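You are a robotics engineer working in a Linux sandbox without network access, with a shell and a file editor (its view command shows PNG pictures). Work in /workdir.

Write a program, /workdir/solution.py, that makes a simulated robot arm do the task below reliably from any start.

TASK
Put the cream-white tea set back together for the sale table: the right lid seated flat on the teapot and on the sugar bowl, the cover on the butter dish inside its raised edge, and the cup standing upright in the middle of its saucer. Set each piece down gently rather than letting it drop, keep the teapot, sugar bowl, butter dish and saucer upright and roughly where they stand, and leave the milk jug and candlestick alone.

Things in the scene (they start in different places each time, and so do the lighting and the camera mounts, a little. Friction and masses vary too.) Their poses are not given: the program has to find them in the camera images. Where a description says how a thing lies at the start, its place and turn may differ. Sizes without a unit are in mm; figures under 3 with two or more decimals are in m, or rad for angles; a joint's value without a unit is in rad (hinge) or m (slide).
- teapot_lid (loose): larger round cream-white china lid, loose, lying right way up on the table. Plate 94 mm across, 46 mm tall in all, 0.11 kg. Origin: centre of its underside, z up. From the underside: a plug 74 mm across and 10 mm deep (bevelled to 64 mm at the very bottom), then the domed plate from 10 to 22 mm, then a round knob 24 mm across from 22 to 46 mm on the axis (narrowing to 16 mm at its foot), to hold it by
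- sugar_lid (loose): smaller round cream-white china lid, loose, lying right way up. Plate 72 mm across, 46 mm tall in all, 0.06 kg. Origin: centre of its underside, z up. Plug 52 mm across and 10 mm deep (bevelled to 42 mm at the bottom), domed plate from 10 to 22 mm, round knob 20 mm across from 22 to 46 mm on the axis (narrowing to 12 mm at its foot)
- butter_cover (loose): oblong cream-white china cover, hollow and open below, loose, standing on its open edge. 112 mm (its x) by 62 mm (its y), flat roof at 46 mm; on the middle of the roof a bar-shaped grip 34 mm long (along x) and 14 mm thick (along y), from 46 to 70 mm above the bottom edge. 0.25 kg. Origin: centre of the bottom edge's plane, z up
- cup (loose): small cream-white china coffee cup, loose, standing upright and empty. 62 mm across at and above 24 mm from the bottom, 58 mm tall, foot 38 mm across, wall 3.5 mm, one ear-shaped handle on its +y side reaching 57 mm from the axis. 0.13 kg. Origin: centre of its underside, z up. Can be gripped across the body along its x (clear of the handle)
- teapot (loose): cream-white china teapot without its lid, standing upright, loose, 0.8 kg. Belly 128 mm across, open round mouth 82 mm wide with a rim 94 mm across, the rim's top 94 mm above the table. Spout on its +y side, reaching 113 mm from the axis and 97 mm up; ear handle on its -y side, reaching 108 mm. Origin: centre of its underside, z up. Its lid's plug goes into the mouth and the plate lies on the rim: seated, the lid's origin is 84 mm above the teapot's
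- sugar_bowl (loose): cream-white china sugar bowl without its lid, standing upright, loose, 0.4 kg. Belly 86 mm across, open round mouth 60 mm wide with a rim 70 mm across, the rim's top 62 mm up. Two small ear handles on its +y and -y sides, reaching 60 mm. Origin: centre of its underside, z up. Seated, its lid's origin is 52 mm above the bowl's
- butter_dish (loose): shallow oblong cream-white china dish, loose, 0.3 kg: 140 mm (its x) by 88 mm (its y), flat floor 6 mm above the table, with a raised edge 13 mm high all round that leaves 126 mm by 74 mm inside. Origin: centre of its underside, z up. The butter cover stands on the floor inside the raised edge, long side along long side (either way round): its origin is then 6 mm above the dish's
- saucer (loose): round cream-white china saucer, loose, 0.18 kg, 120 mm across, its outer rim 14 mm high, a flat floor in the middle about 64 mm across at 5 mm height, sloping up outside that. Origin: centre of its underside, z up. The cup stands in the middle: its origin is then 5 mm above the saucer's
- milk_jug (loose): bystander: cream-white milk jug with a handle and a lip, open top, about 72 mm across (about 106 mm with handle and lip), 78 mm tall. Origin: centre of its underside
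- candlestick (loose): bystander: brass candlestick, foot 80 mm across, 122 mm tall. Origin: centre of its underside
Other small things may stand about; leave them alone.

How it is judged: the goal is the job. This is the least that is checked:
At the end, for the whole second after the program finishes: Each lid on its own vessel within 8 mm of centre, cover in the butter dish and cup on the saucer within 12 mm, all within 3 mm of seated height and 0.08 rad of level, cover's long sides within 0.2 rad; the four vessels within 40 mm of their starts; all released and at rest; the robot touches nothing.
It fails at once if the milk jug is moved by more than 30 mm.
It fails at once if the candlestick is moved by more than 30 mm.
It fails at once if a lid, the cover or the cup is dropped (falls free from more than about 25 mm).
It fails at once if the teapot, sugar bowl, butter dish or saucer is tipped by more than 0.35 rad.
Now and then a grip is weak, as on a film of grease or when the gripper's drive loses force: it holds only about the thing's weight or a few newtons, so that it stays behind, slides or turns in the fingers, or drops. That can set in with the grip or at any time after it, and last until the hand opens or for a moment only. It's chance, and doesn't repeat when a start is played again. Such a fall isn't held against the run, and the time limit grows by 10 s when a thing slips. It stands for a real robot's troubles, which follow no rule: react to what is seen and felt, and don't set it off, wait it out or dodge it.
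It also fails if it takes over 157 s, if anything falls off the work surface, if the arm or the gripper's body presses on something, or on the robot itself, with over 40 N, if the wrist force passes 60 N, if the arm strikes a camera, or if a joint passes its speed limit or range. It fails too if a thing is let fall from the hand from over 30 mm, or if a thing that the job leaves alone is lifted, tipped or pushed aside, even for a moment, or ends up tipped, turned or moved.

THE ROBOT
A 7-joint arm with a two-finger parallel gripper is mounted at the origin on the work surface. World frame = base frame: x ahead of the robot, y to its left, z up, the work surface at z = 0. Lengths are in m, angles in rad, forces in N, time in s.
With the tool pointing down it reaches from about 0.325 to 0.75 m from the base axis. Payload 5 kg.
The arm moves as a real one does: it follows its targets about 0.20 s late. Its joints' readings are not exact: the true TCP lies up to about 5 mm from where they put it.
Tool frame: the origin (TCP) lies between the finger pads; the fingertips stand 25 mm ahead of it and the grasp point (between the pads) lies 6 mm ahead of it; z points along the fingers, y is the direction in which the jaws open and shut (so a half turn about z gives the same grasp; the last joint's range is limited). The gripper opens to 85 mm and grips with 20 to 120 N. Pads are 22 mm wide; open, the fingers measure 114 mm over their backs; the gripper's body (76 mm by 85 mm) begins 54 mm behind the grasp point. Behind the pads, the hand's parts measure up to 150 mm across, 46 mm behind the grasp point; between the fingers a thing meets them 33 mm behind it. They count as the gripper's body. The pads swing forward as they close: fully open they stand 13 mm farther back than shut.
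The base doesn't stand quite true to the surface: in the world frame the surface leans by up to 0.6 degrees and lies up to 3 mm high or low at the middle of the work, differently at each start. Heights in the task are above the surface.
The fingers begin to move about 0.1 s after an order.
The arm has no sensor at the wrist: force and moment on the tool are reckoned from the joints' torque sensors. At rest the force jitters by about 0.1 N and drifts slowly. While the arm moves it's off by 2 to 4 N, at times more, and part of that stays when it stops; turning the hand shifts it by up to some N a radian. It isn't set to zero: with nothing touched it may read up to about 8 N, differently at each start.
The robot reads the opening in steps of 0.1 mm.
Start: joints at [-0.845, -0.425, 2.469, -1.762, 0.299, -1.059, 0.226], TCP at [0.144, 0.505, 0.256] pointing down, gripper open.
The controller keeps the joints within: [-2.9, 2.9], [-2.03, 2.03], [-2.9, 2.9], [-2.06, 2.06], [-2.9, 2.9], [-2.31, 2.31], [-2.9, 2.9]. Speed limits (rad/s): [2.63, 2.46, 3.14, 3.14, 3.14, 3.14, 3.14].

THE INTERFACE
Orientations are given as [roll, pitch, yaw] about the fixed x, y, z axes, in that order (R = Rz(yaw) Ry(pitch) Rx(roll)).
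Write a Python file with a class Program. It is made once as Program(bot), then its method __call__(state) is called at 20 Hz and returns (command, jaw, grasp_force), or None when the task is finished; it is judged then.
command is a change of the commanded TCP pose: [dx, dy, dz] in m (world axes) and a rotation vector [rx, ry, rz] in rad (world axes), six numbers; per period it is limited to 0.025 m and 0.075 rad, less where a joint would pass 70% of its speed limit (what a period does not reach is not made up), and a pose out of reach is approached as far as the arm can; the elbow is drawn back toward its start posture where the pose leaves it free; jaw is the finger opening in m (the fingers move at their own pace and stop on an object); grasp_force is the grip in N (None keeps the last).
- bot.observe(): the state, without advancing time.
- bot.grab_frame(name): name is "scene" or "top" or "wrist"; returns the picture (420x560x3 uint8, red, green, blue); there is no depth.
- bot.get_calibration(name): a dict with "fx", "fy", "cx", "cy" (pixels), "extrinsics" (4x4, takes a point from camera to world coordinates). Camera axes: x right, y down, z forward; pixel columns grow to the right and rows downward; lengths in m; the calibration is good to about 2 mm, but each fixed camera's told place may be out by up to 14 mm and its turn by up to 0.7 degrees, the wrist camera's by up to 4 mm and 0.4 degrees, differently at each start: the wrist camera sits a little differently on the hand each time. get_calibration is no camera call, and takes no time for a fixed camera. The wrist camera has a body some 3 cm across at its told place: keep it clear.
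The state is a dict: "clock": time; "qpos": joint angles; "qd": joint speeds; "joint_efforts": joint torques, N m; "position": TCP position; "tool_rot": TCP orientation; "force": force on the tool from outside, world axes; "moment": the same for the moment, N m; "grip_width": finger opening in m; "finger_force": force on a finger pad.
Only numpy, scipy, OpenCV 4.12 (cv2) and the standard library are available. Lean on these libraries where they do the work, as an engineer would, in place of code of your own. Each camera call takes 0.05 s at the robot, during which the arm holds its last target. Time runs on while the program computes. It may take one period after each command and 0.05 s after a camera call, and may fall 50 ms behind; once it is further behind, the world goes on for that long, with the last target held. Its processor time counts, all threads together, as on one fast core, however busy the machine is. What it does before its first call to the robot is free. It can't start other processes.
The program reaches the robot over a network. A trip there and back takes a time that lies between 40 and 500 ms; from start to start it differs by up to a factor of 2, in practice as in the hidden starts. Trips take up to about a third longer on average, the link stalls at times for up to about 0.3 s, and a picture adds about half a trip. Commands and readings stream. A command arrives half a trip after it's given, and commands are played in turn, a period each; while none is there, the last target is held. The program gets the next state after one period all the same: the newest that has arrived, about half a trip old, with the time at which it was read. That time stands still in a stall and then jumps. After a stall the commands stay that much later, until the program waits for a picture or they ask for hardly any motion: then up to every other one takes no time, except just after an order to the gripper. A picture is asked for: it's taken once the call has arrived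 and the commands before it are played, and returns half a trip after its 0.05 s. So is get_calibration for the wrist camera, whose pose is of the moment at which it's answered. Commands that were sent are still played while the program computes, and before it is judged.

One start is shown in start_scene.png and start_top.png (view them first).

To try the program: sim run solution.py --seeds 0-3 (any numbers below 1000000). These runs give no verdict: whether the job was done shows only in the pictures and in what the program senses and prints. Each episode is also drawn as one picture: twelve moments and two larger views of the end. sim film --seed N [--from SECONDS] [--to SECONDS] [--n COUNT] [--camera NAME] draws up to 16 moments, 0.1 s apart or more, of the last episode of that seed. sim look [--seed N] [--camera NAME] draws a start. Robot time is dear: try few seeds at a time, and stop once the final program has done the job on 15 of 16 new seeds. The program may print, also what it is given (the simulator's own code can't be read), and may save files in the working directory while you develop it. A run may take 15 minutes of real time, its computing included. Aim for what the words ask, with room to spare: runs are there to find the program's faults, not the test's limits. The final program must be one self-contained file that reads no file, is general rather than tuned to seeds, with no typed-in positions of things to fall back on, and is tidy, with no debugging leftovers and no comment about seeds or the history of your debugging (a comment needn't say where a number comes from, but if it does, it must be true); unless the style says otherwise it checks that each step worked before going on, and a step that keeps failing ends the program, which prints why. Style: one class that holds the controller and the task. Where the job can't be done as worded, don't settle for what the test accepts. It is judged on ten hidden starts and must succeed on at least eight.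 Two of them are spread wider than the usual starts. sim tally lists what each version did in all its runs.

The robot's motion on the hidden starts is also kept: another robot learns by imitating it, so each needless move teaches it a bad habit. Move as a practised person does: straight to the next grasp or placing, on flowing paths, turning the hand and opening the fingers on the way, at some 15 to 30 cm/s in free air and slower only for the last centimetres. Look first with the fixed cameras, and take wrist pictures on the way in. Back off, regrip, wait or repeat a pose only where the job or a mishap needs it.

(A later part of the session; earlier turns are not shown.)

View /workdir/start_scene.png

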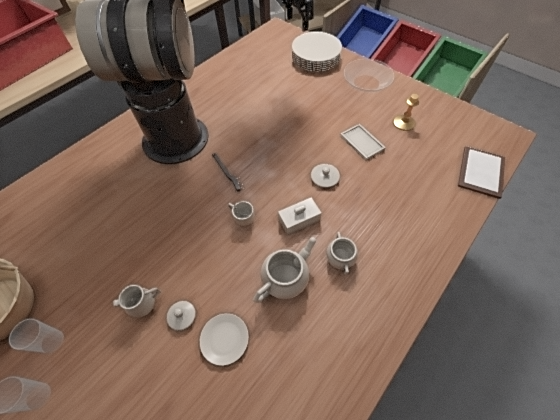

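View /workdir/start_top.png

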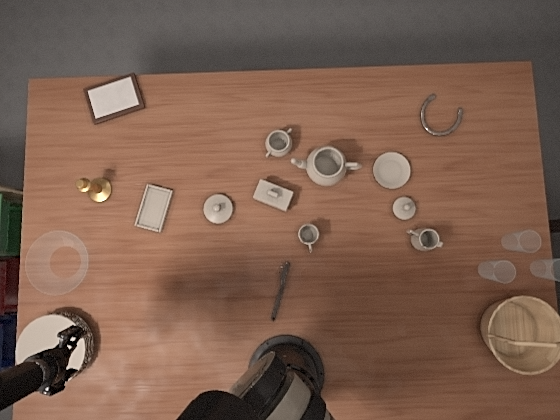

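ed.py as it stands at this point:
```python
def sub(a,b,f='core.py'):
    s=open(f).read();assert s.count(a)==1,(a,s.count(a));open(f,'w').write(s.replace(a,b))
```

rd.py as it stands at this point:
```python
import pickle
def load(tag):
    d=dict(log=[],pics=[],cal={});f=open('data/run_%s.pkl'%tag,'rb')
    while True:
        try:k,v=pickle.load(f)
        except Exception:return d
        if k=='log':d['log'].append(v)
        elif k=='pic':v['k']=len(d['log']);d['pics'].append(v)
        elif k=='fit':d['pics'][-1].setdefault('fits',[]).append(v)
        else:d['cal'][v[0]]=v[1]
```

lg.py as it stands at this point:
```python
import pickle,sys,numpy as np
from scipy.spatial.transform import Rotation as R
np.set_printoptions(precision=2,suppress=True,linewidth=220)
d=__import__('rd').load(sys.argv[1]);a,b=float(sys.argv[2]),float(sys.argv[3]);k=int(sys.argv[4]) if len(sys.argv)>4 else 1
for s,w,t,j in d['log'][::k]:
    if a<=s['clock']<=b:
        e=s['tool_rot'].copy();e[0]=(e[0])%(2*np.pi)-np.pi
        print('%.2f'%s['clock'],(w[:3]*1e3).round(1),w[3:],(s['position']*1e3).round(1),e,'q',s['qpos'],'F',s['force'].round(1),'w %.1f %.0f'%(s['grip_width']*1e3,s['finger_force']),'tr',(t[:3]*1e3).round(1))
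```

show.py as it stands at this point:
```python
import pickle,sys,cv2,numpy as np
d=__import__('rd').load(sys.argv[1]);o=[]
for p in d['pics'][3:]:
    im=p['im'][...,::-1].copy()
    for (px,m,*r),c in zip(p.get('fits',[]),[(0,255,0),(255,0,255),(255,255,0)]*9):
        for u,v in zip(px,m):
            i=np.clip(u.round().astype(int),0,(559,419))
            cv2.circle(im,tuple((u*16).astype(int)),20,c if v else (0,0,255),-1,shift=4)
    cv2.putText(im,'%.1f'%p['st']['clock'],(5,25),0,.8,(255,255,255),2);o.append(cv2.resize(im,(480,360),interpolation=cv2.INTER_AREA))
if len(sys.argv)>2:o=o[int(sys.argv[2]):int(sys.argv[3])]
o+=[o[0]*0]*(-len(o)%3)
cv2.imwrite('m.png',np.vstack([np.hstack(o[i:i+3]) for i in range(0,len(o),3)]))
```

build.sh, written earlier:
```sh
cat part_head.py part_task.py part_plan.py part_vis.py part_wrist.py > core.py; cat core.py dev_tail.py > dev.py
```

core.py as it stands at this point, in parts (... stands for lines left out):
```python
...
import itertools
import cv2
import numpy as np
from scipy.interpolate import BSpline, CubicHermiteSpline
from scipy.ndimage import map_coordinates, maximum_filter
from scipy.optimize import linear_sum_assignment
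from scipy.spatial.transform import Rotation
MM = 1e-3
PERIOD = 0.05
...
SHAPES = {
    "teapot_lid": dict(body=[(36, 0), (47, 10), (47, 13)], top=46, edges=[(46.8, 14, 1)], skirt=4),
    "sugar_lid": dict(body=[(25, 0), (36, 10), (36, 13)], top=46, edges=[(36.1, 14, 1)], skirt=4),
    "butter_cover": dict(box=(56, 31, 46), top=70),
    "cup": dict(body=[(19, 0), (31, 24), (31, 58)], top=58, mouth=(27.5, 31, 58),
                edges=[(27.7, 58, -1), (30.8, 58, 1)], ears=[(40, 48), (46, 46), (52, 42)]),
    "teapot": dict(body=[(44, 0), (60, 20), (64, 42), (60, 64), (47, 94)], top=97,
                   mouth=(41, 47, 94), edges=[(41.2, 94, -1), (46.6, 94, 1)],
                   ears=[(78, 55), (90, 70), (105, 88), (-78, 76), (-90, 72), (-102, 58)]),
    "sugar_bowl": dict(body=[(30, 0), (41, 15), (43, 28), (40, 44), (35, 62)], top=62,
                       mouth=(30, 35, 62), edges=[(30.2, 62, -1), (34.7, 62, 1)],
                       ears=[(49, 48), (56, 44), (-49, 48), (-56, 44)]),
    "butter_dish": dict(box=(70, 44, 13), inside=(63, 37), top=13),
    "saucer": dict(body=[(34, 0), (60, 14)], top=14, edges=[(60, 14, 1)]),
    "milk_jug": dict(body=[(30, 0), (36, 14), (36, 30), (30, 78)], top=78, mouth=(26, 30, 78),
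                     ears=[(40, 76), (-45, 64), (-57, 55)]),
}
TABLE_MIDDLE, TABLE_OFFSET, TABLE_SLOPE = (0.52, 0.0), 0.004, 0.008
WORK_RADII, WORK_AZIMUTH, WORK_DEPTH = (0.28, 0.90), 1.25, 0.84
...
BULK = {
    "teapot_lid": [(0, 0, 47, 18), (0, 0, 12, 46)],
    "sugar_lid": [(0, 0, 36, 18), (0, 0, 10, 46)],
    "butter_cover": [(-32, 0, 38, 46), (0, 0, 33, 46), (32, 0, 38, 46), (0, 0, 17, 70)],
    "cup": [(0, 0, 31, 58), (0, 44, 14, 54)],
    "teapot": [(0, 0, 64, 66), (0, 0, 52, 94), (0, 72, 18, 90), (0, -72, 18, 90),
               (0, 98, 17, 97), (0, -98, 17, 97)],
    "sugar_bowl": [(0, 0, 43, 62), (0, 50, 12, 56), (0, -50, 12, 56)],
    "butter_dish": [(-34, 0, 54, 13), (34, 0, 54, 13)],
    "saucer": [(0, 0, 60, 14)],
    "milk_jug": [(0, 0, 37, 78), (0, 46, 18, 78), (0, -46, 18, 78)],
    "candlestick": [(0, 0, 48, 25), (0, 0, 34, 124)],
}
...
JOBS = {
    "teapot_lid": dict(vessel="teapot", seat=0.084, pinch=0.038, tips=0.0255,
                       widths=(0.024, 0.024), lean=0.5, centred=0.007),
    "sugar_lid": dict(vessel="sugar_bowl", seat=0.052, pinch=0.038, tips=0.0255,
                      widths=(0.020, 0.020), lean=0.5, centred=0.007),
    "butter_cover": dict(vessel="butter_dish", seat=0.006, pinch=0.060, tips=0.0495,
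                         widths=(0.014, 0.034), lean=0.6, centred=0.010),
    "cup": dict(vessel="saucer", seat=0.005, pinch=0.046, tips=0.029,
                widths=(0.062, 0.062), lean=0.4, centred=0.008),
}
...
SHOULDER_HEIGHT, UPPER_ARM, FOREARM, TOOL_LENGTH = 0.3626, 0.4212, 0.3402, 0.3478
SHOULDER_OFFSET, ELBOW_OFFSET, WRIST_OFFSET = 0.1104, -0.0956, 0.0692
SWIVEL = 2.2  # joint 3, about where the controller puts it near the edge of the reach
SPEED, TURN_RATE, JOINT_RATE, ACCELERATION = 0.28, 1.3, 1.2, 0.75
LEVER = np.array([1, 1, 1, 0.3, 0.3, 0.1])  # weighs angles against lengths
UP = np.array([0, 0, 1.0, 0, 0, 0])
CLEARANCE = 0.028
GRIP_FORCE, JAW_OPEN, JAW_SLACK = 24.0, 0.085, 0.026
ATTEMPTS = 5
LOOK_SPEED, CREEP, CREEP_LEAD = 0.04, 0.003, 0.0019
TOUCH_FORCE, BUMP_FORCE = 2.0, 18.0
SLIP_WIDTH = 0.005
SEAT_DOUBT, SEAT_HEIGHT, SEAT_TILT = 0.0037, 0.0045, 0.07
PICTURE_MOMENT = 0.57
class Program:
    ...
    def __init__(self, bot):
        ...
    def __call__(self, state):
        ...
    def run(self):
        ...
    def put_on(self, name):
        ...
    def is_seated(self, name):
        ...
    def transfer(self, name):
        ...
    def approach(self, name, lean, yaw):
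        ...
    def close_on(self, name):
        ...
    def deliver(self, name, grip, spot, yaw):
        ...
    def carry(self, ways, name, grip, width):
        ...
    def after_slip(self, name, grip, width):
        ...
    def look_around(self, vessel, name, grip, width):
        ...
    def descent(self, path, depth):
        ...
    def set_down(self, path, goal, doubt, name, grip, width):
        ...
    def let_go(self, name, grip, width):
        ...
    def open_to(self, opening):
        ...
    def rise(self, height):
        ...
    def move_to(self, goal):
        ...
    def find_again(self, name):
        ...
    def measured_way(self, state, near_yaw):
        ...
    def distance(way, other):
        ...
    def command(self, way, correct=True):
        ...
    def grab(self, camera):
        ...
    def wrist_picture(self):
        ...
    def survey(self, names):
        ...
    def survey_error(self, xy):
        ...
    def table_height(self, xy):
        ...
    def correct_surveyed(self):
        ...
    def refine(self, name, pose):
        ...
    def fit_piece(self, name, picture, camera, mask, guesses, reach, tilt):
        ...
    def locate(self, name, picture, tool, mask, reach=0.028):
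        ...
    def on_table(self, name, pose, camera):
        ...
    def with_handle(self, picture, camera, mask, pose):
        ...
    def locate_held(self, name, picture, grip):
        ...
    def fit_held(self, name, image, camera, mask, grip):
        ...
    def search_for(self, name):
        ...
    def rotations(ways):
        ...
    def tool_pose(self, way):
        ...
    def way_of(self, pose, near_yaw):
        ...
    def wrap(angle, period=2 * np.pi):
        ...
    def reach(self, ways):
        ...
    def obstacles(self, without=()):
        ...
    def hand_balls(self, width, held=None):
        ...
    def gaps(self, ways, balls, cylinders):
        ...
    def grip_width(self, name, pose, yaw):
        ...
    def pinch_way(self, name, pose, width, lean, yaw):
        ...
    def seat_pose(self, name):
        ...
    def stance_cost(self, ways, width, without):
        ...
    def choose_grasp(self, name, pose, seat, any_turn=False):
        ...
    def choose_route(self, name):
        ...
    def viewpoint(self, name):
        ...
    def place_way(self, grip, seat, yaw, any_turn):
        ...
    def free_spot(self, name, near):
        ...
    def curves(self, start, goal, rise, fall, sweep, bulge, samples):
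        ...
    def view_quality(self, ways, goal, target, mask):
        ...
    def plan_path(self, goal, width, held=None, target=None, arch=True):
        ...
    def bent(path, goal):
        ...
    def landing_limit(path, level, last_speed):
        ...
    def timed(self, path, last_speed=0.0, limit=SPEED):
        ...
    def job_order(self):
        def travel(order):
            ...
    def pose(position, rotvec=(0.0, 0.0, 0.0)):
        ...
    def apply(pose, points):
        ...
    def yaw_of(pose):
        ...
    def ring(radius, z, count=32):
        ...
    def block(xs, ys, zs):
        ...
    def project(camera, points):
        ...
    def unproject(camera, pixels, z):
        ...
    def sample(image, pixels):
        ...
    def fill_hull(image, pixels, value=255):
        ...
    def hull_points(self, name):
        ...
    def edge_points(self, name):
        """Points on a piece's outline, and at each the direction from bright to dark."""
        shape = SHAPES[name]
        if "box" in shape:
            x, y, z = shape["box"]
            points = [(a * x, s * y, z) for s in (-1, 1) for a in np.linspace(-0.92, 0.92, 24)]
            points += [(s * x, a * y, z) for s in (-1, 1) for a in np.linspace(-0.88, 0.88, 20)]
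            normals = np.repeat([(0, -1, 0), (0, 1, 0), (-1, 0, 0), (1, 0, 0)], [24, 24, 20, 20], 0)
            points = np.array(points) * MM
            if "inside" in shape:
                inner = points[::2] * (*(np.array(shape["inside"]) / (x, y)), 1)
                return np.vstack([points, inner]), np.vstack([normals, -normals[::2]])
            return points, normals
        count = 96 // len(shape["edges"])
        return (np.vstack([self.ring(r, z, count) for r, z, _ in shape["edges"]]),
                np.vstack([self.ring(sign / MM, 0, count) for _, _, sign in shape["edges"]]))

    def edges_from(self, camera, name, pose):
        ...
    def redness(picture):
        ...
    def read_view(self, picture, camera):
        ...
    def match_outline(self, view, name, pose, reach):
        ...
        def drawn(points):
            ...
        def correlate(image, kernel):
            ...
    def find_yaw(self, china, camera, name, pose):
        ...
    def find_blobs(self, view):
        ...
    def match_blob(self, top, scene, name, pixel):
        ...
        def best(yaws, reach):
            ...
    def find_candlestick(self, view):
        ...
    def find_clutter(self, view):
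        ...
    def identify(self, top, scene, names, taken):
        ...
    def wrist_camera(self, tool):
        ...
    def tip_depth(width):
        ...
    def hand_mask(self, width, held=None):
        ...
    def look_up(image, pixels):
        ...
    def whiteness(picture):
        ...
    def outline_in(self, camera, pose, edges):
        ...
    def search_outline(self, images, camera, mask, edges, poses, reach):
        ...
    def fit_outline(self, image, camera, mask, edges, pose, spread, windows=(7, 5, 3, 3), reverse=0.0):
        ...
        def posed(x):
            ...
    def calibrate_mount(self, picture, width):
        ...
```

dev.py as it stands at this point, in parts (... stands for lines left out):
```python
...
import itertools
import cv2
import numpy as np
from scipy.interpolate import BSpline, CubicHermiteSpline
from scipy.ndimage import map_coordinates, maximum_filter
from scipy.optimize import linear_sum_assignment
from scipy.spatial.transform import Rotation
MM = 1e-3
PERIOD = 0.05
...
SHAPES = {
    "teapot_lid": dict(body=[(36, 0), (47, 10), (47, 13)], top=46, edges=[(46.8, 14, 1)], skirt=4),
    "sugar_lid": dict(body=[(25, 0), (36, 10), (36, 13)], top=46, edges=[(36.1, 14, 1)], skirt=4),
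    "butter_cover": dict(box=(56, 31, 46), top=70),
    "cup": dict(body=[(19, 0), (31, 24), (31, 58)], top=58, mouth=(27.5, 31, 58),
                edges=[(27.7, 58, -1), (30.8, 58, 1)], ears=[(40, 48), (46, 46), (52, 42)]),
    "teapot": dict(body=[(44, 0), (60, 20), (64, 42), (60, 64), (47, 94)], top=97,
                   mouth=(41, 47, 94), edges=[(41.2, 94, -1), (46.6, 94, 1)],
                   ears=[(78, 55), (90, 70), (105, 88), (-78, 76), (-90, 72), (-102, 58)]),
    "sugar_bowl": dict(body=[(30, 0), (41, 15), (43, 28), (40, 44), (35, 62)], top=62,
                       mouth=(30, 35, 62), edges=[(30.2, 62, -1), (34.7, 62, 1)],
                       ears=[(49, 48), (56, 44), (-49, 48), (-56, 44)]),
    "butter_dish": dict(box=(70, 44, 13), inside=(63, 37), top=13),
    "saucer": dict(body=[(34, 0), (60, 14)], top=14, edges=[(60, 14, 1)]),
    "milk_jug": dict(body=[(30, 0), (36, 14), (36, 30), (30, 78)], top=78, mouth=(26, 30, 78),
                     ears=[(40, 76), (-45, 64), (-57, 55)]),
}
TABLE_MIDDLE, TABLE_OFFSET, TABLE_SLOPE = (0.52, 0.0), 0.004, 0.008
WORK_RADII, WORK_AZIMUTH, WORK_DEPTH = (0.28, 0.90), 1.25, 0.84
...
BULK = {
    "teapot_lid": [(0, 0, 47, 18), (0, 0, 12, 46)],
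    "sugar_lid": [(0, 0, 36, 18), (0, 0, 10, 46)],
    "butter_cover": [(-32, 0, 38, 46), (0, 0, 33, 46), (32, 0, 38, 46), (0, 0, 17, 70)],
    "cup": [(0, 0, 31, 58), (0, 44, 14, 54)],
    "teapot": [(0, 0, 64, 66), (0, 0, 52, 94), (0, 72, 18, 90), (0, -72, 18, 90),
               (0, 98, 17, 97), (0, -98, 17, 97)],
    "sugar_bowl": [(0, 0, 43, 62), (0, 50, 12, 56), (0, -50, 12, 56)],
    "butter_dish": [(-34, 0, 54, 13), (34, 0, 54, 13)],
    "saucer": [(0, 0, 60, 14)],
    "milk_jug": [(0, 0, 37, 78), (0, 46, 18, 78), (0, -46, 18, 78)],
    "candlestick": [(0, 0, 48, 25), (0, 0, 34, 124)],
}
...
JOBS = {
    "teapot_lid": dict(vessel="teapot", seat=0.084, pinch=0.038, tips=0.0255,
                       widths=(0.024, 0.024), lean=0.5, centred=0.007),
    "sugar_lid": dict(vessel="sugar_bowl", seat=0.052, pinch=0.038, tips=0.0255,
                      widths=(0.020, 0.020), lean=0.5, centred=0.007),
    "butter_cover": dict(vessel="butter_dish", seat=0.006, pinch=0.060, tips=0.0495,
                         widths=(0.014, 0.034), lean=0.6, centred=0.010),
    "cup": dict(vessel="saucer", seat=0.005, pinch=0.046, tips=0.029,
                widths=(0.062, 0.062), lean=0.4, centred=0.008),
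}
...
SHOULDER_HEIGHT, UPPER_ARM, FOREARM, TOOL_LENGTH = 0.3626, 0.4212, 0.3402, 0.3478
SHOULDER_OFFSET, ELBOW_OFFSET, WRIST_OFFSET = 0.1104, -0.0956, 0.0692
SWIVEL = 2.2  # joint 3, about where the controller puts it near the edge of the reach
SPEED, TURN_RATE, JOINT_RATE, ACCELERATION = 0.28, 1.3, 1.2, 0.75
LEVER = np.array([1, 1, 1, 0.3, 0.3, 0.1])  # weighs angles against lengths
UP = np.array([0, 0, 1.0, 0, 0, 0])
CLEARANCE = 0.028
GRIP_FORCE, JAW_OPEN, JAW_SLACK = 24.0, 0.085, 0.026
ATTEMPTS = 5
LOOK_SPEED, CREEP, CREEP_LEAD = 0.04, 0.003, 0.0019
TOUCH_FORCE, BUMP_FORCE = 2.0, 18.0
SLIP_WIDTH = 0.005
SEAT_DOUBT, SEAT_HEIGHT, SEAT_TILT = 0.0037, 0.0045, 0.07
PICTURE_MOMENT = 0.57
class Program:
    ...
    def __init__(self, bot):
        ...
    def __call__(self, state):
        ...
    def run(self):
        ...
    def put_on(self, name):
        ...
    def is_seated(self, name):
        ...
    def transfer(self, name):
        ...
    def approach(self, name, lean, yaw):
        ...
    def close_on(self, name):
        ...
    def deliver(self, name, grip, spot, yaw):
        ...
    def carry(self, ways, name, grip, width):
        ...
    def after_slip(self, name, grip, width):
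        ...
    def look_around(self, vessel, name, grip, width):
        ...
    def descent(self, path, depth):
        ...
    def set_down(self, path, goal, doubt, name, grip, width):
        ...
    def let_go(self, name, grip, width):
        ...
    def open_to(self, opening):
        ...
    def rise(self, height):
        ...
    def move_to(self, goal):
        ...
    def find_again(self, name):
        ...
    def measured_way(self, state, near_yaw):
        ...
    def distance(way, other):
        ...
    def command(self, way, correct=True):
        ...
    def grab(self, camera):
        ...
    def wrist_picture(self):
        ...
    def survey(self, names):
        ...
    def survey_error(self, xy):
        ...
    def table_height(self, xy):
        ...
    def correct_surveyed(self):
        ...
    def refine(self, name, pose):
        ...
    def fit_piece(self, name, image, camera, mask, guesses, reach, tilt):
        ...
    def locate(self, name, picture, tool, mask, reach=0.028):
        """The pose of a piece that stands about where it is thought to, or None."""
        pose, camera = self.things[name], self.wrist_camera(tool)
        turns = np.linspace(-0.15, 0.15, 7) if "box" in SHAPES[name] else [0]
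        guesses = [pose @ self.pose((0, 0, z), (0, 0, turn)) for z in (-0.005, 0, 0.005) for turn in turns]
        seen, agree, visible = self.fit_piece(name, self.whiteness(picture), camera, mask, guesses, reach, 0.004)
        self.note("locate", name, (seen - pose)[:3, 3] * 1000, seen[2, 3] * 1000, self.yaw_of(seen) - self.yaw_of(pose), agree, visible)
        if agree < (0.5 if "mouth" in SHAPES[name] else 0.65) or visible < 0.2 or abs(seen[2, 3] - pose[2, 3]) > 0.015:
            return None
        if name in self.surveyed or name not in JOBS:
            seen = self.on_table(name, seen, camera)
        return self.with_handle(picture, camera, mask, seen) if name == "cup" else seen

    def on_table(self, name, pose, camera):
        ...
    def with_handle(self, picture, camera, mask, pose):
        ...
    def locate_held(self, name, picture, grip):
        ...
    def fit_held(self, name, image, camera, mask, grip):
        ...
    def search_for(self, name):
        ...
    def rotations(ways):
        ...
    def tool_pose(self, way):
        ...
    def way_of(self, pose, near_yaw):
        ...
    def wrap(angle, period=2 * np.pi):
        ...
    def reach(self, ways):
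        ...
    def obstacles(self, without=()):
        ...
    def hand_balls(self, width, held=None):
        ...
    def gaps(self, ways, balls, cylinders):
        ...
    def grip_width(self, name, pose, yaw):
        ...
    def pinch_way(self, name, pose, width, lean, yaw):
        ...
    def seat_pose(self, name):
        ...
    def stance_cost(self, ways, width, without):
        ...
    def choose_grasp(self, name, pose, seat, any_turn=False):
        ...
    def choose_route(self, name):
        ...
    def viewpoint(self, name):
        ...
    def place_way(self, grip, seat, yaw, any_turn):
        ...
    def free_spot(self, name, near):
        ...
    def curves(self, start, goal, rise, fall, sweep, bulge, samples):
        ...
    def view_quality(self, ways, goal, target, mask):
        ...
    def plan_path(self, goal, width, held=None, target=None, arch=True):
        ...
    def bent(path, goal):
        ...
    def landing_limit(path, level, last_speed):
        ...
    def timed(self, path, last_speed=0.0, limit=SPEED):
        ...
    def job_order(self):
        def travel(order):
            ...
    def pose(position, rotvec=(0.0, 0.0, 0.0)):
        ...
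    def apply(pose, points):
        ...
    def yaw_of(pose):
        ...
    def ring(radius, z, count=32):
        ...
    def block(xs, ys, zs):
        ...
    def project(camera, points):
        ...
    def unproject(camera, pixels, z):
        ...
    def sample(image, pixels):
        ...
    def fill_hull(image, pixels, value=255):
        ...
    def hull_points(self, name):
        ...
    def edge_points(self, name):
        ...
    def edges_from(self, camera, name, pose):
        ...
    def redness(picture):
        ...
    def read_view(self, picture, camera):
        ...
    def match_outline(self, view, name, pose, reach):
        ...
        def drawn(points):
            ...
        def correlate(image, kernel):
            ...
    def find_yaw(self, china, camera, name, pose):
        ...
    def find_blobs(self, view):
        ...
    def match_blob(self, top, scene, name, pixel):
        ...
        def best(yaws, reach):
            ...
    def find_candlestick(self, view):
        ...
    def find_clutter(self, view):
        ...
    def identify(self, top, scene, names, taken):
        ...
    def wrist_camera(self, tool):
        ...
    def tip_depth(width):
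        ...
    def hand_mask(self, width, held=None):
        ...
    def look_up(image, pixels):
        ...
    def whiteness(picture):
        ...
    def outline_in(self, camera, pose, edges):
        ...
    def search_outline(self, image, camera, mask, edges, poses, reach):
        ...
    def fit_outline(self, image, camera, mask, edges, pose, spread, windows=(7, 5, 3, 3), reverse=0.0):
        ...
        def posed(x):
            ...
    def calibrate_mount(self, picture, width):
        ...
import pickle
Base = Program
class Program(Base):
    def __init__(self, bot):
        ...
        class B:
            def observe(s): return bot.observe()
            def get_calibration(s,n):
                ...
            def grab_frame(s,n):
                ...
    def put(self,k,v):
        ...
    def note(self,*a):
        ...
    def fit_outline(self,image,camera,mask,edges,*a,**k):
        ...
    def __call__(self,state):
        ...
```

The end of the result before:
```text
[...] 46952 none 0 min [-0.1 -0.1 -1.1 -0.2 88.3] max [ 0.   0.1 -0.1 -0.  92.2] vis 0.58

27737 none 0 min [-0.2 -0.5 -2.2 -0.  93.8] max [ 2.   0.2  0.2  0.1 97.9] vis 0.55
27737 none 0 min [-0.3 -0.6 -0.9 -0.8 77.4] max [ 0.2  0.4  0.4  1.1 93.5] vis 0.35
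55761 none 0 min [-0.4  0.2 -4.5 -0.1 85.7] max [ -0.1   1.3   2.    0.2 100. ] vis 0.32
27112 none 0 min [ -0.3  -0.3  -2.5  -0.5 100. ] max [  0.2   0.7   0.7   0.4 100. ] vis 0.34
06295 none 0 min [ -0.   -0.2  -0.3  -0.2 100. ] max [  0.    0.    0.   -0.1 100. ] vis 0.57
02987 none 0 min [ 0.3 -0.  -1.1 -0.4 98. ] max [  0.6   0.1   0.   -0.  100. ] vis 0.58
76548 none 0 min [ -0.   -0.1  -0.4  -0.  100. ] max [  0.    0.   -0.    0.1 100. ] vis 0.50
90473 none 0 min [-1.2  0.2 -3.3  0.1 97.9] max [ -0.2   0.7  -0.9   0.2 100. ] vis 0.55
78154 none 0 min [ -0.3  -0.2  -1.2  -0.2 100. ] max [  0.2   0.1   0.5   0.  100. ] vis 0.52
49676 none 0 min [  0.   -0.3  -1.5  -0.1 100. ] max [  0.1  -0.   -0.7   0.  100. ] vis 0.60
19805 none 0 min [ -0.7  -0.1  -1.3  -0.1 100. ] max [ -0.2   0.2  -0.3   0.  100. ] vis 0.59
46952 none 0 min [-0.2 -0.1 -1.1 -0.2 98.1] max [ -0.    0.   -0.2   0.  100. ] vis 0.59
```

```bash
cd /workdir && python3 - <<'E'
from ed import sub
sub('''            points = np.array(points) * MM
            if "inside" in shape:
                inner = points[::2] * (*(np.array(shape["inside"]) / (x, y)), 1)
                return np.vstack([points, inner]), np.vstack([normals, -normals[::2]])
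            return points, normals
''','''            return np.array(points) * MM, normals
''')
sub(" inside=(63, 37),","")
E
cat > tves.py <<'E'
import rd,sys,pickle,os
exec(open('core.py').read())
np.set_printoptions(precision=1,suppress=True,linewidth=190)
notes=[];Program.note=lambda s,*a:notes.append(a)
p=Program(None)
if len(sys.argv)>1:
    C=[]
    for tag in sys.argv[1:]:
        d=rd.load(tag)
        top,sc=(p.read_view(d['pics'][i]['im'],d['cal'][n]) for i,n in ((1,'top'),(2,'scene')));F=p.identify(top,sc,list(SHAPES),[])
        for x in d['pics'][3:]:
            if 'fits' in x and len(x['fits'])>1 and x['st']['finger_force']>10:
                V=x['fits'][-1][2][0];n=min(JOBS,key=lambda n:np.linalg.norm(F[JOBS[n]['vessel']][:2,3]-V[:2,3]))
                p.lens=d['cal']['wrist'];p.mount=x['mount'];p.state=x['st']
                k=next(y for y in d['pics'][::-1] if y['k']<x['k'] and 'fits' in y and y['st']['finger_force']<5)
                L=d['log'];c=next(L[i][0] for i in range(k['k'],len(L)) if L[i][0]['finger_force']>14)
                g=np.linalg.inv(p.tool_pose(p.measured_way(c,0)))@k['fits'][0][2][0];g=p.pose((0,-p.apply(g,np.array([0,0,JOBS[n]['pinch']]))[1],0))@g
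                g=p.locate_held(n,x['im'],g)
                C.append(dict(tag=tag,n=JOBS[n]['vessel'],im=x['im'],cam=x['fits'][-1][3],lens=p.lens,mount=p.mount,mask=p.hand_mask(x['st']['grip_width'],(n,g)),pose=V))
    pickle.dump(C,open('ves.pkl','wb'))
C=pickle.load(open('ves.pkl','rb'));rng=np.random.default_rng(0);o=[]
for c in sorted(C,key=lambda c:c['n']):
    n=c['n']
    if n=='butter_dish':continue
    p.lens=c['lens'];p.mount=c['mount'];tool=c['cam']['extrinsics']@np.linalg.inv(p.mount);R=[]
    for i in range(14):
        p.things={n:c['pose']@p.pose(rng.normal(0,(.006,.006,.0025)))};p.heights=[];p.table_height=lambda xy:c['pose'][2,3]
        s=p.locate(n,c['im'],tool,c['mask']);a=notes[-1]
        R.append(np.r_[(s-c['pose'])[:2,3]*1e3,a[3]-c['pose'][2,3]*1e3,a[5]*100] if s is not None else np.r_[[np.nan]*3,a[5]*100])
    R=np.array(R);print(c['tag'],n,'none',np.isnan(R[:,0]).sum(),'min',np.nanmin(R,0),'max',np.nanmax(R,0),'vis %.2f'%a[6])
E
python3 tves.py 27737 55761 27112 06295 02987 76548 90473 78154 49676 19805 46952 25741
```

```text
27737 saucer none 0 min [ -0.   -0.   -0.2 100. ] max [  0.1   0.   -0.  100. ] vis 0.75
55761 saucer none 0 min [ -0.  -0.   0. 100.] max [  0.    0.    0.2 100. ] vis 0.73
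27112 saucer none 0 min [ -0.1  -0.   -0.1 100. ] max [  0.    0.    0.2 100. ] vis 0.66
06295 saucer none 0 min [ -0.   -0.   -0.3 100. ] max [  0.1   0.    0.2 100. ] vis 0.61
02987 saucer none 0 min [ -0.   -0.   -0.1 100. ] max [  0.    0.    0.1 100. ] vis 0.71
76548 saucer none 0 min [ -0.1  -0.1  -0.4 100. ] max [  0.1   0.1   0.3 100. ] vis 0.57
90473 saucer none 0 min [-0.1 -0.  -0.2 93.5] max [ 0.1  0.   0.3 93.5] vis 0.65
78154 saucer none 0 min [ -0.  -0.   0. 100.] max [ -0.    0.    0.1 100. ] vis 0.66
49676 saucer none 0 min [ -0.1   0.   -0.6 100. ] max [  0.    0.   -0.3 100. ] vis 0.68
19805 saucer none 0 min [ -0.    0.   -0.6 100. ] max [  0.    0.   -0.4 100. ] vis 0.73
46952 saucer none 0 min [ -0.1   0.   -0.6 100. ] max [  0.1   0.   -0.2 100. ] vis 0.66
25741 saucer none 0 min [ -0.1  -0.   -0.7 100. ] max [  0.    0.1  -0.3 100. ] vis 0.64
27737 sugar_bowl none 0 min [-0.2 -0.1 -0.7 90.3] max [ 0.1  0.   1.4 93.5] vis 0.65
55761 sugar_bowl none 0 min [-0.2 -0.1 -1.4 96.9] max [  0.2   0.1   1.4 100. ] vis 0.68
55761 sugar_bowl none 0 min [-0.3 -0.2 -2.4 84.2] max [ 0.3  0.2  1.8 89.5] vis 0.59
27112 sugar_bowl none 0 min [-0.1 -0.  -0.  95.6] max [ 0.   0.   0.9 95.6] vis 0.71
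06295 sugar_bowl none 0 min [-0.1 -0.1 -1.  78.3] max [ 0.2  0.   0.9 80. ] vis 0.62
02987 sugar_bowl none 0 min [-0.2 -0.2 -1.5 70.8] max [ 0.2  0.3  2.8 79.2] vis 0.74
76548 sugar_bowl none 0 min [-0.5 -0.   0.1 85.2] max [-0.   0.3  2.9 88.9] vis 0.56
90473 sugar_bowl none 0 min [-0.   0.  -2.6 82.8] max [ 0.4  0.1  0.1 93.1] vis 0.60
78154 sugar_bowl none 0 min [-0.2 -0.1  0.  95. ] max [-0.   0.   1.2 98.3] vis 0.62
49676 sugar_bowl none 0 min [-0.1 -0.3 -2.4 65.7] max [ 0.   0.4  2.4 71.2] vis 0.70
19805 sugar_bowl none 0 min [-0.1 -0.1 -0.1 98.2] max [  0.    0.1   1.4 100. ] vis 0.59
46952 sugar_bowl none 0 min [-0.2 -0.2 -1.4 76.5] max [ 0.2  0.2  2.  83.8] vis 0.71
25741 sugar_bowl none 0 min [-0.3 -0.2 -1.  72.6] max [ 0.1  0.2  1.9 82.3] vis 0.65
27737 teapot none 0 min [-0.2 -0.3 -2.7 64.3] max [ 0.1  0.5  1.1 75. ] vis 0.58
55761 teapot none 0 min [-0.7 -0.  -1.8 81.8] max [ 0.4  0.   2.6 92.7] vis 0.57
27112 teapot none 0 min [-0.2 -0.3 -4.1 76.5] max [ 0.5  0.8  1.3 88.2] vis 0.53
06295 teapot none 0 min [-0.5 -0.2 -0.2 89.1] max [  0.    0.    1.9 100. ] vis 0.57
02987 teapot none 0 min [-0.5 -0.4 -1.5 81. ] max [ 0.3  0.3  2.2 86.2] vis 0.60
76548 teapot none 0 min [-0.2 -0.7 -3.3 60.8] max [ 0.1  0.5  2.  70.6] vis 0.53
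90473 teapot none 0 min [-0.  -0.4 -2.5 59. ] max [ 0.2  0.6  1.6 63.9] vis 0.64
78154 teapot none 0 min [-0.1 -0.1 -2.3 66.1] max [ 0.5  0.   0.5 71. ] vis 0.65
49676 teapot none 0 min [-0.3 -0.3 -2.  51.6] max [ 0.2  0.8  1.3 66.1] vis 0.65
19805 teapot none 0 min [-0.  -0.  -1.7 74.6] max [ 0.3  0.3  1.  81.4] vis 0.61
46952 teapot none 0 min [-0.2 -0.  -0.8 76.8] max [ 0.1  0.2  0.8 78.6] vis 0.58
25741 teapot none 0 min [-0.   0.2 -1.3 68.3] max [ 0.4  0.5  0.6 73.3] vis 0.62
```

```bash
cd /workdir && python3 - <<'E'
from ed import sub
sub('agree < (0.5 if "mouth" in SHAPES[name] else 0.65)','agree < (0.42 if "mouth" in SHAPES[name] else 0.68)')
E
sh build.sh; cat dev.py - > inj2.py <<'E'

Logged=Program
class Program(Logged):
    done=set()
    def set_down(self,path,goal,doubt,name,grip,width):
        if name in self.done: return (yield from super().set_down(path,goal,doubt,name,grip,width))
        self.done.add(name);d={'cup':.022,'butter_cover':.011}.get(name,.013);self.note('INJECT off',name)
        goal=goal+d*np.r_[-np.sin(goal[5]),np.cos(goal[5]),0,0,0,0]
        h=yield from super().set_down(path,goal,doubt+(.007 if 'lid' in name else .003),name,grip,width)
        return h if name=='sugar_lid' else 0
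E
sim run inj2.py --seeds 13-13
```

```text
seed 13: ran (67.22 s, 0.48 s of it while the program computed)
  peaks (forces smoothed over 0.04 s; joint_speed as a share of its limit): {'wrist_N': 22.57, 'joint_speed': 0.43}
  printed:
    tag 53668
      0.6 cost 1.101
      0.6 grasp cup False 0.150 1.493 1.493
      2.8 locate cup [ -3.382 -10.622  -0.306] -0.306 0.000 1.000 1.000
      2.8 handle 1.8 -0.000
      4.2 closed cup 0.061 20.664
      8.3 pic 0.283 16.247
      8.5 held cup [-0.571 -0.007 -0.23 ] [ 0. -0.  0.] 1.000 0.365
      8.5 locate saucer [-3.333  3.095 -3.797] -3.915 -0.000 1.000 0.677
      8.5 INJECT off cup
     12.1 touch [0.023 0.119 0.57 ] -0.539
     12.6 seat cup [-21.661   1.457   0.658] 0.001 0.984 0.656
    12.6 s, cup: it does not look seated.
     14.1 pic 0.367 7.745
     14.3 search cup [ 559.88  -359.895    0.767] 0.007 0.990 1.000
     14.3 search cup [ 582.937 -362.781    2.67 ] 0.003 0.104 1.000
     14.3 handle 1.5343492 -3.142
     14.3 cost 0.462
     14.3 grasp cup False 0.150 1.493 1.493
     15.4 locate cup [ 0.577 -0.622  0.629] 1.397 -0.000 0.938 1.000
     15.4 handle 1.8 0.000
     16.8 closed cup 0.061 23.043
     18.2 held cup [-0.152 -0.108 -0.328] [-0.001  0.001 -0.   ] 1.000 0.375
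     18.2 locate saucer [ 0.518  0.243 -0.98 ] -4.291 -0.000 1.000 0.698
     20.9 touch [-0.048  0.12   0.721] -0.264
     21.3 seat cup [0.58  0.252 0.816] 0.002 0.969 0.677
     21.3 cost 0.090
     21.3 grasp sugar_lid False -0.000 1.293 1.293
     23.3 pic 0.392 54.595
     23.5 locate sugar_lid [-3.467  1.768 -0.431] -3.271 -0.000 1.000 0.917
     25.1 closed sugar_lid 0.019 16.165
     27.1 held sugar_lid [ 0.065 -0.16  -0.276] [ 0.001  0.004 -0.   ] 0.803 0.635
     27.1 locate sugar_bowl [-1.566  0.385 -0.531] -3.065 0.000 0.893 0.781
     27.1 INJECT off sugar_lid
     29.4 touch [0.119 0.138 8.971] 7.955
    29.4 s, sugar_lid: it touched 9 mm too high.
     30.9 held sugar_lid [ 0.199 -0.107 -0.402] [0.001 0.001 0.   ] 0.902 0.635
     30.9 locate sugar_bowl [ 0.079 -1.11  -0.244] -2.914 -0.000 0.949 0.615
     34.1 touch [ 0.073  0.173 -0.612] -1.603
     34.5 seat sugar_lid [ 0.044 -0.287 -0.646] 0.002 0.924 0.688
     34.5 cost 0.528
     34.5 grasp butter_cover False 0.000 0.573 0.120
     36.3 locate butter_cover [-1.21  0.49 -0.33] -3.099 -0.030 1.000 0.841
     37.7 closed butter_cover 0.013 28.954
     41.2 pic 0.292 20.201
     41.5 held butter_cover [ 1.726 -0.481 -2.334] [ 0.002  0.005 -0.002] 0.978 0.523
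     41.5 locate butter_dish [-1.371 -6.244 -1.503] -1.362 0.019 1.000 0.534
     41.5 INJECT off butter_cover
     43.0 touch [0.139 0.214 8.333] 7.336
     43.3 seat butter_cover [-1.178 12.045  8.32 ] 0.001 0.732 0.466
    43.3 s, butter_cover: it does not look seated.
     44.7 search butter_cover [511.792 450.289   8.843] 0.002 0.932 1.000
     44.7 search butter_cover [513.058 450.731  11.779] 0.024 0.898 1.000
     44.7 cost 0.150
     44.7 grasp teapot_lid False 0.050 0.137 0.137
     46.9 locate teapot_lid [-1.085 -0.197  0.424] -1.177 0.000 1.000 0.906
     48.2 closed teapot_lid 0.023 22.680
     50.0 held teapot_lid [-0.102 -0.421  0.196] [ 0.003 -0.015 -0.   ] 0.913 0.719
     50.0 locate teapot [-1.96  -0.518  1.421] -0.673 0.000 0.755 0.552
     50.0 INJECT off teapot_lid
     52.4 touch [0.132 0.23  8.947] 7.916
     52.8 seat teapot_lid [-1.609 12.775  8.926] 0.001 0.623 0.719
    52.8 s, teapot_lid: it does not look seated.
     54.1 search teapot_lid [612.37  111.067   1.76 ] 0.002 0.229 1.000
     54.1 search teapot_lid [642.422 108.594  82.81 ] 0.014 0.646 1.000
    Stopped at 65.6 s: the arm cannot follow its path.
    trim [-0.023 -0.069 -0.026 -0.01  -0.069 -0.001]
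seed 13 drawn, picture: /workdir/pics/film_35_13.png
1 run
```

```bash
cd /workdir && python3 - <<'E'
import rd
for i,p in enumerate(rd.load('53668')['pics'][3:]):print(i,p['cam'],round(p['st']['clock'],1),end='; ')
E
python3 lg.py 53668 54 66 6 | cut -c1-140; python3 show.py 53668 14 26
```

View /workdir/m.png

```text
0 wrist 2.8; 1 wrist 8.3; 2 wrist 8.5; 3 wrist 12.6; 4 wrist 14.1; 5 wrist 14.3; 6 wrist 15.4; 7 wrist 18.2; 8 wrist 21.3; 9 wrist 23.3; 10 wrist 23.5; 11 wrist 27.1; 12 wrist 30.9; 13 wrist 34.5; 14 wrist 36.3; 15 wrist 41.2; 16 wrist 41.5; 17 wrist 43.3; 18 wrist 44.7; 19 wrist 46.9; 20 wrist 50.0; 21 wrist 52.8; 22 wrist 54.1; 23 top 57.4; 24 scene 57.5; 54.12 [644.1 111.9 288. ] [-0.    0.    0.14] [644.1 111.9 285.5] [-0.    0.    0.14] q [-2.29 -0.74  2.62 -1.13  0.35 -1.36  0.23] F [ 1.3 
54.43 [629.1 123.7 287. ] [-0.    0.    0.24] [644.1 111.7 287. ] [-0.    0.    0.14] q [-2.29 -0.74  2.62 -1.13  0.35 -1.36  0.22] F [ 0.9 
54.73 [574.1 166.9 283.5] [-0.    0.    0.41] [629.2 121.1 284.8] [-0.    0.    0.23] q [-2.26 -0.7   2.63 -1.2   0.33 -1.33  0.17] F [-0.1 
55.03 [513.  214.9 279.6] [-0.    0.    0.55] [578.9 163.7 284.9] [ 0.   -0.    0.39] q [-2.1  -0.57  2.64 -1.39  0.28 -1.25  0.13] F [ 0.8 
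55.33 [451.7 263.  275.7] [-0.   0.   0.7] [520.  210.9 281.8] [ 0.   -0.    0.54] q [-1.92 -0.45  2.64 -1.57  0.23 -1.17  0.14] F [1.2 8.7 
55.62 [390.4 311.1 271.8] [-0.    0.    0.84] [460.2 257.7 277.8] [ 0.   -0.    0.68] q [-1.74 -0.35  2.66 -1.72  0.18 -1.12  0.19] F [0.4 9
55.93 [328.5 359.7 267.9] [-0.    0.    0.98] [395.3 308.7 273.6] [ 0.   -0.    0.83] q [-1.55 -0.26  2.69 -1.82  0.13 -1.08  0.26] F [-0.  
56.23 [265.7 409.  263.9] [-0.   0.   1.1] [335.2 355.9 269.8] [ 0.   -0.    0.96] q [-1.41 -0.22  2.74 -1.87  0.1  -1.06  0.32] F [1.  9.6 
56.53 [202.3 458.8 259.9] [-0.   0.   1.2] [271.  405.2 265.6] [ 0.   -0.    1.09] q [-1.28 -0.22  2.78 -1.88  0.09 -1.05  0.38] F [-0.3  9.
56.83 [152.4 498.  256.7] [-0.    0.    1.28] [210.  453.9 262. ] [ 0.   -0.    1.19] q [-1.16 -0.27  2.81 -1.83  0.1  -1.05  0.41] F [-0.4 
57.13 [143.9 504.6 256.2] [-0.    0.    1.29] [156.7 494.3 257. ] [-0.    0.    1.28] q [-1.06 -0.33  2.8  -1.77  0.13 -1.06  0.41] F [-0.3 
57.84 [152.5 495.2 255.4] [-0.    0.02  1.29] [144.5 504.6 256.5] [0.   0.   1.29] q [-1.02 -0.36  2.76 -1.75  0.15 -1.06  0.4 ] F [0.7 9.1 
58.14 [198.  445.2 251.1] [-0.    0.06  1.29] [151.6 495.9 255.1] [-0.    0.02  1.3 ] q [-1.02 -0.36  2.73 -1.75  0.17 -1.08  0.36] F [-3.  
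58.44 [252.9 381.9 245.7] [-0.    0.09  1.29] [193.6 451.  251.3] [-0.    0.06  1.29] q [-1.08 -0.33  2.7  -1.82  0.18 -1.09  0.26] F [-2.8 
58.74 [303.7 315.2 240.3] [-0.    0.13  1.29] [247.3 389.  247. ] [0.   0.09 1.29] q [-1.17 -0.28  2.67 -1.9   0.17 -1.09  0.14] F [-1.5  9.
59.04 [348.5 244.4 234.7] [-0.    0.16  1.29] [298.4 322.7 241.5] [0.   0.12 1.29] q [-1.28 -0.25  2.65 -1.97  0.15 -1.08  0.01] F [-1.5  9.
59.33 [384.4 168.7 229.1] [-0.    0.19  1.29] [342.6 254.4 236. ] [0.   0.15 1.29] q [-1.41 -0.24  2.63 -2.01  0.12 -1.08 -0.13] F [-1.  11.
59.65 [409.   88.7 223.5] [-0.    0.22  1.29] [381.5 175.4 229.9] [-0.    0.19  1.29] q [-1.59 -0.23  2.67 -2.05  0.07 -1.07 -0.26] F [-1.1 
59.94 [422.3   6.  218. ] [-0.    0.25  1.29] [407.   97.8 224.6] [0.   0.21 1.29] q [-1.88 -0.22  2.84 -2.06 -0.   -1.07 -0.33] F [-0.8  9.
60.25 [424.9 -77.7 212.7] [-0.    0.28  1.29] [426.7  13.3 221.5] [0.01 0.25 1.29] q [-2.1  -0.24  2.89 -2.06 -0.06 -1.07 -0.45] F [-0.6 11.
60.55 [ 418.1 -161.2  207.6] [-0.    0.3   1.29] [436.1 -68.8 218.3] [0.01 0.28 1.29] q [-2.27 -0.27  2.9  -2.06 -0.11 -1.05 -0.59] F [-1.2 
60.84 [ 403.5 -243.8  202.8] [-0.    0.32  1.29] [ 434.9 -150.1  215.2] [0.02 0.3  1.29] q [-2.44 -0.29  2.9  -2.06 -0.16 -1.02 -0.72] F [-0
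61.15 [ 383.5 -325.2  198.2] [-0.    0.34  1.29] [ 422.4 -235.5  210.7] [0.02 0.32 1.29] q [-2.62 -0.32  2.9  -2.06 -0.22 -0.97 -0.86] F [-1
61.44 [ 361.3 -400.3  194.1] [-0.    0.36  1.29] [ 400.7 -313.9  204.9] [0.02 0.34 1.29] q [-2.79 -0.35  2.89 -2.06 -0.28 -0.9  -0.98] F [ 0
61.74 [ 348.9 -438.6  192. ] [-0.    0.37  1.29] [ 373.3 -389.   199. ] [0.01 0.35 1.29] q [-2.87 -0.42  2.76 -2.05 -0.27 -0.8  -1.17] F [-1
62.04 [ 341.1 -461.9  190.8] [-0.    0.37  1.29] [ 358.5 -430.8  195.5] [0.02 0.36 1.29] q [-2.88 -0.49  2.64 -2.03 -0.2  -0.73 -1.34] F [-1
62.35 [ 334.7 -480.3  189.8] [-0.    0.37  1.29] [ 350.1 -456.2  194.5] [0.01 0.37 1.29] q [-2.88 -0.56  2.53 -1.99 -0.09 -0.69 -1.5 ] F [-0
62.65 [ 329.2 -496.1  188.9] [-0.    0.38  1.29] [ 343.  -474.6  193. ] [0.01 0.37 1.29] q [-2.89 -0.63  2.45 -1.96  0.02 -0.66 -1.65] F [-0
62.94 [ 324.2 -510.2  188.2] [-0.    0.38  1.29] [ 336.1 -489.4  191.5] [0.01 0.37 1.29] q [-2.89 -0.7   2.37 -1.93  0.16 -0.64 -1.81] F [ 0
63.25 [ 319.6 -523.   187.5] [-0.    0.38  1.29] [ 329.9 -502.8  190.2] [0.   0.37 1.29] q [-2.9  -0.81  2.24 -1.87  0.38 -0.66 -2.04] F [-0
63.55 [ 315.3 -535.   186.8] [-0.    0.38  1.29] [ 320.9 -514.8  188.6] [0.02 0.4  1.29] q [-2.9  -0.98  2.07 -1.81  0.67 -0.73 -2.32] F [-1
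63.83 [ 311.2 -546.1  186.2] [-0.    0.39  1.29] [ 324.7 -515.4  192.1] [-0.01  0.39  1.29] q [-2.9  -0.97  2.06 -1.82  0.7  -0.72 -2.36] F 
64.15 [ 307.4 -556.7  185.7] [-0.    0.39  1.29] [ 319.5 -518.1  192.3] [-0.01  0.4   1.29] q [-2.9  -0.97  2.06 -1.83  0.7  -0.71 -2.36] F 
64.37 [ 303.8 -566.8  185.1] [-0.    0.39  1.29] [ 316.6 -519.   191.6] [-0.    0.41  1.3 ] q [-2.9  -0.97  2.06 -1.83  0.69 -0.7  -2.36] F 
64.75 [ 300.3 -576.5  184.6] [-0.    0.39  1.29] [ 314.6 -519.6  192. ] [-0.    0.41  1.29] q [-2.9  -0.97  2.06 -1.84  0.69 -0.69 -2.35] F 
65.04 [ 296.9 -585.7  184.1] [-0.    0.39  1.29] [ 312.4 -520.5  192.4] [-0.    0.41  1.29] q [-2.9  -0.96  2.07 -1.85  0.68 -0.69 -2.35] F 
65.34 [ 293.7 -594.7  183.7] [-0.    0.4   1.29] [ 309.3 -522.5  194. ] [-0.01  0.42  1.29] q [-2.9  -0.96  2.07 -1.86  0.67 -0.67 -2.34] F
```

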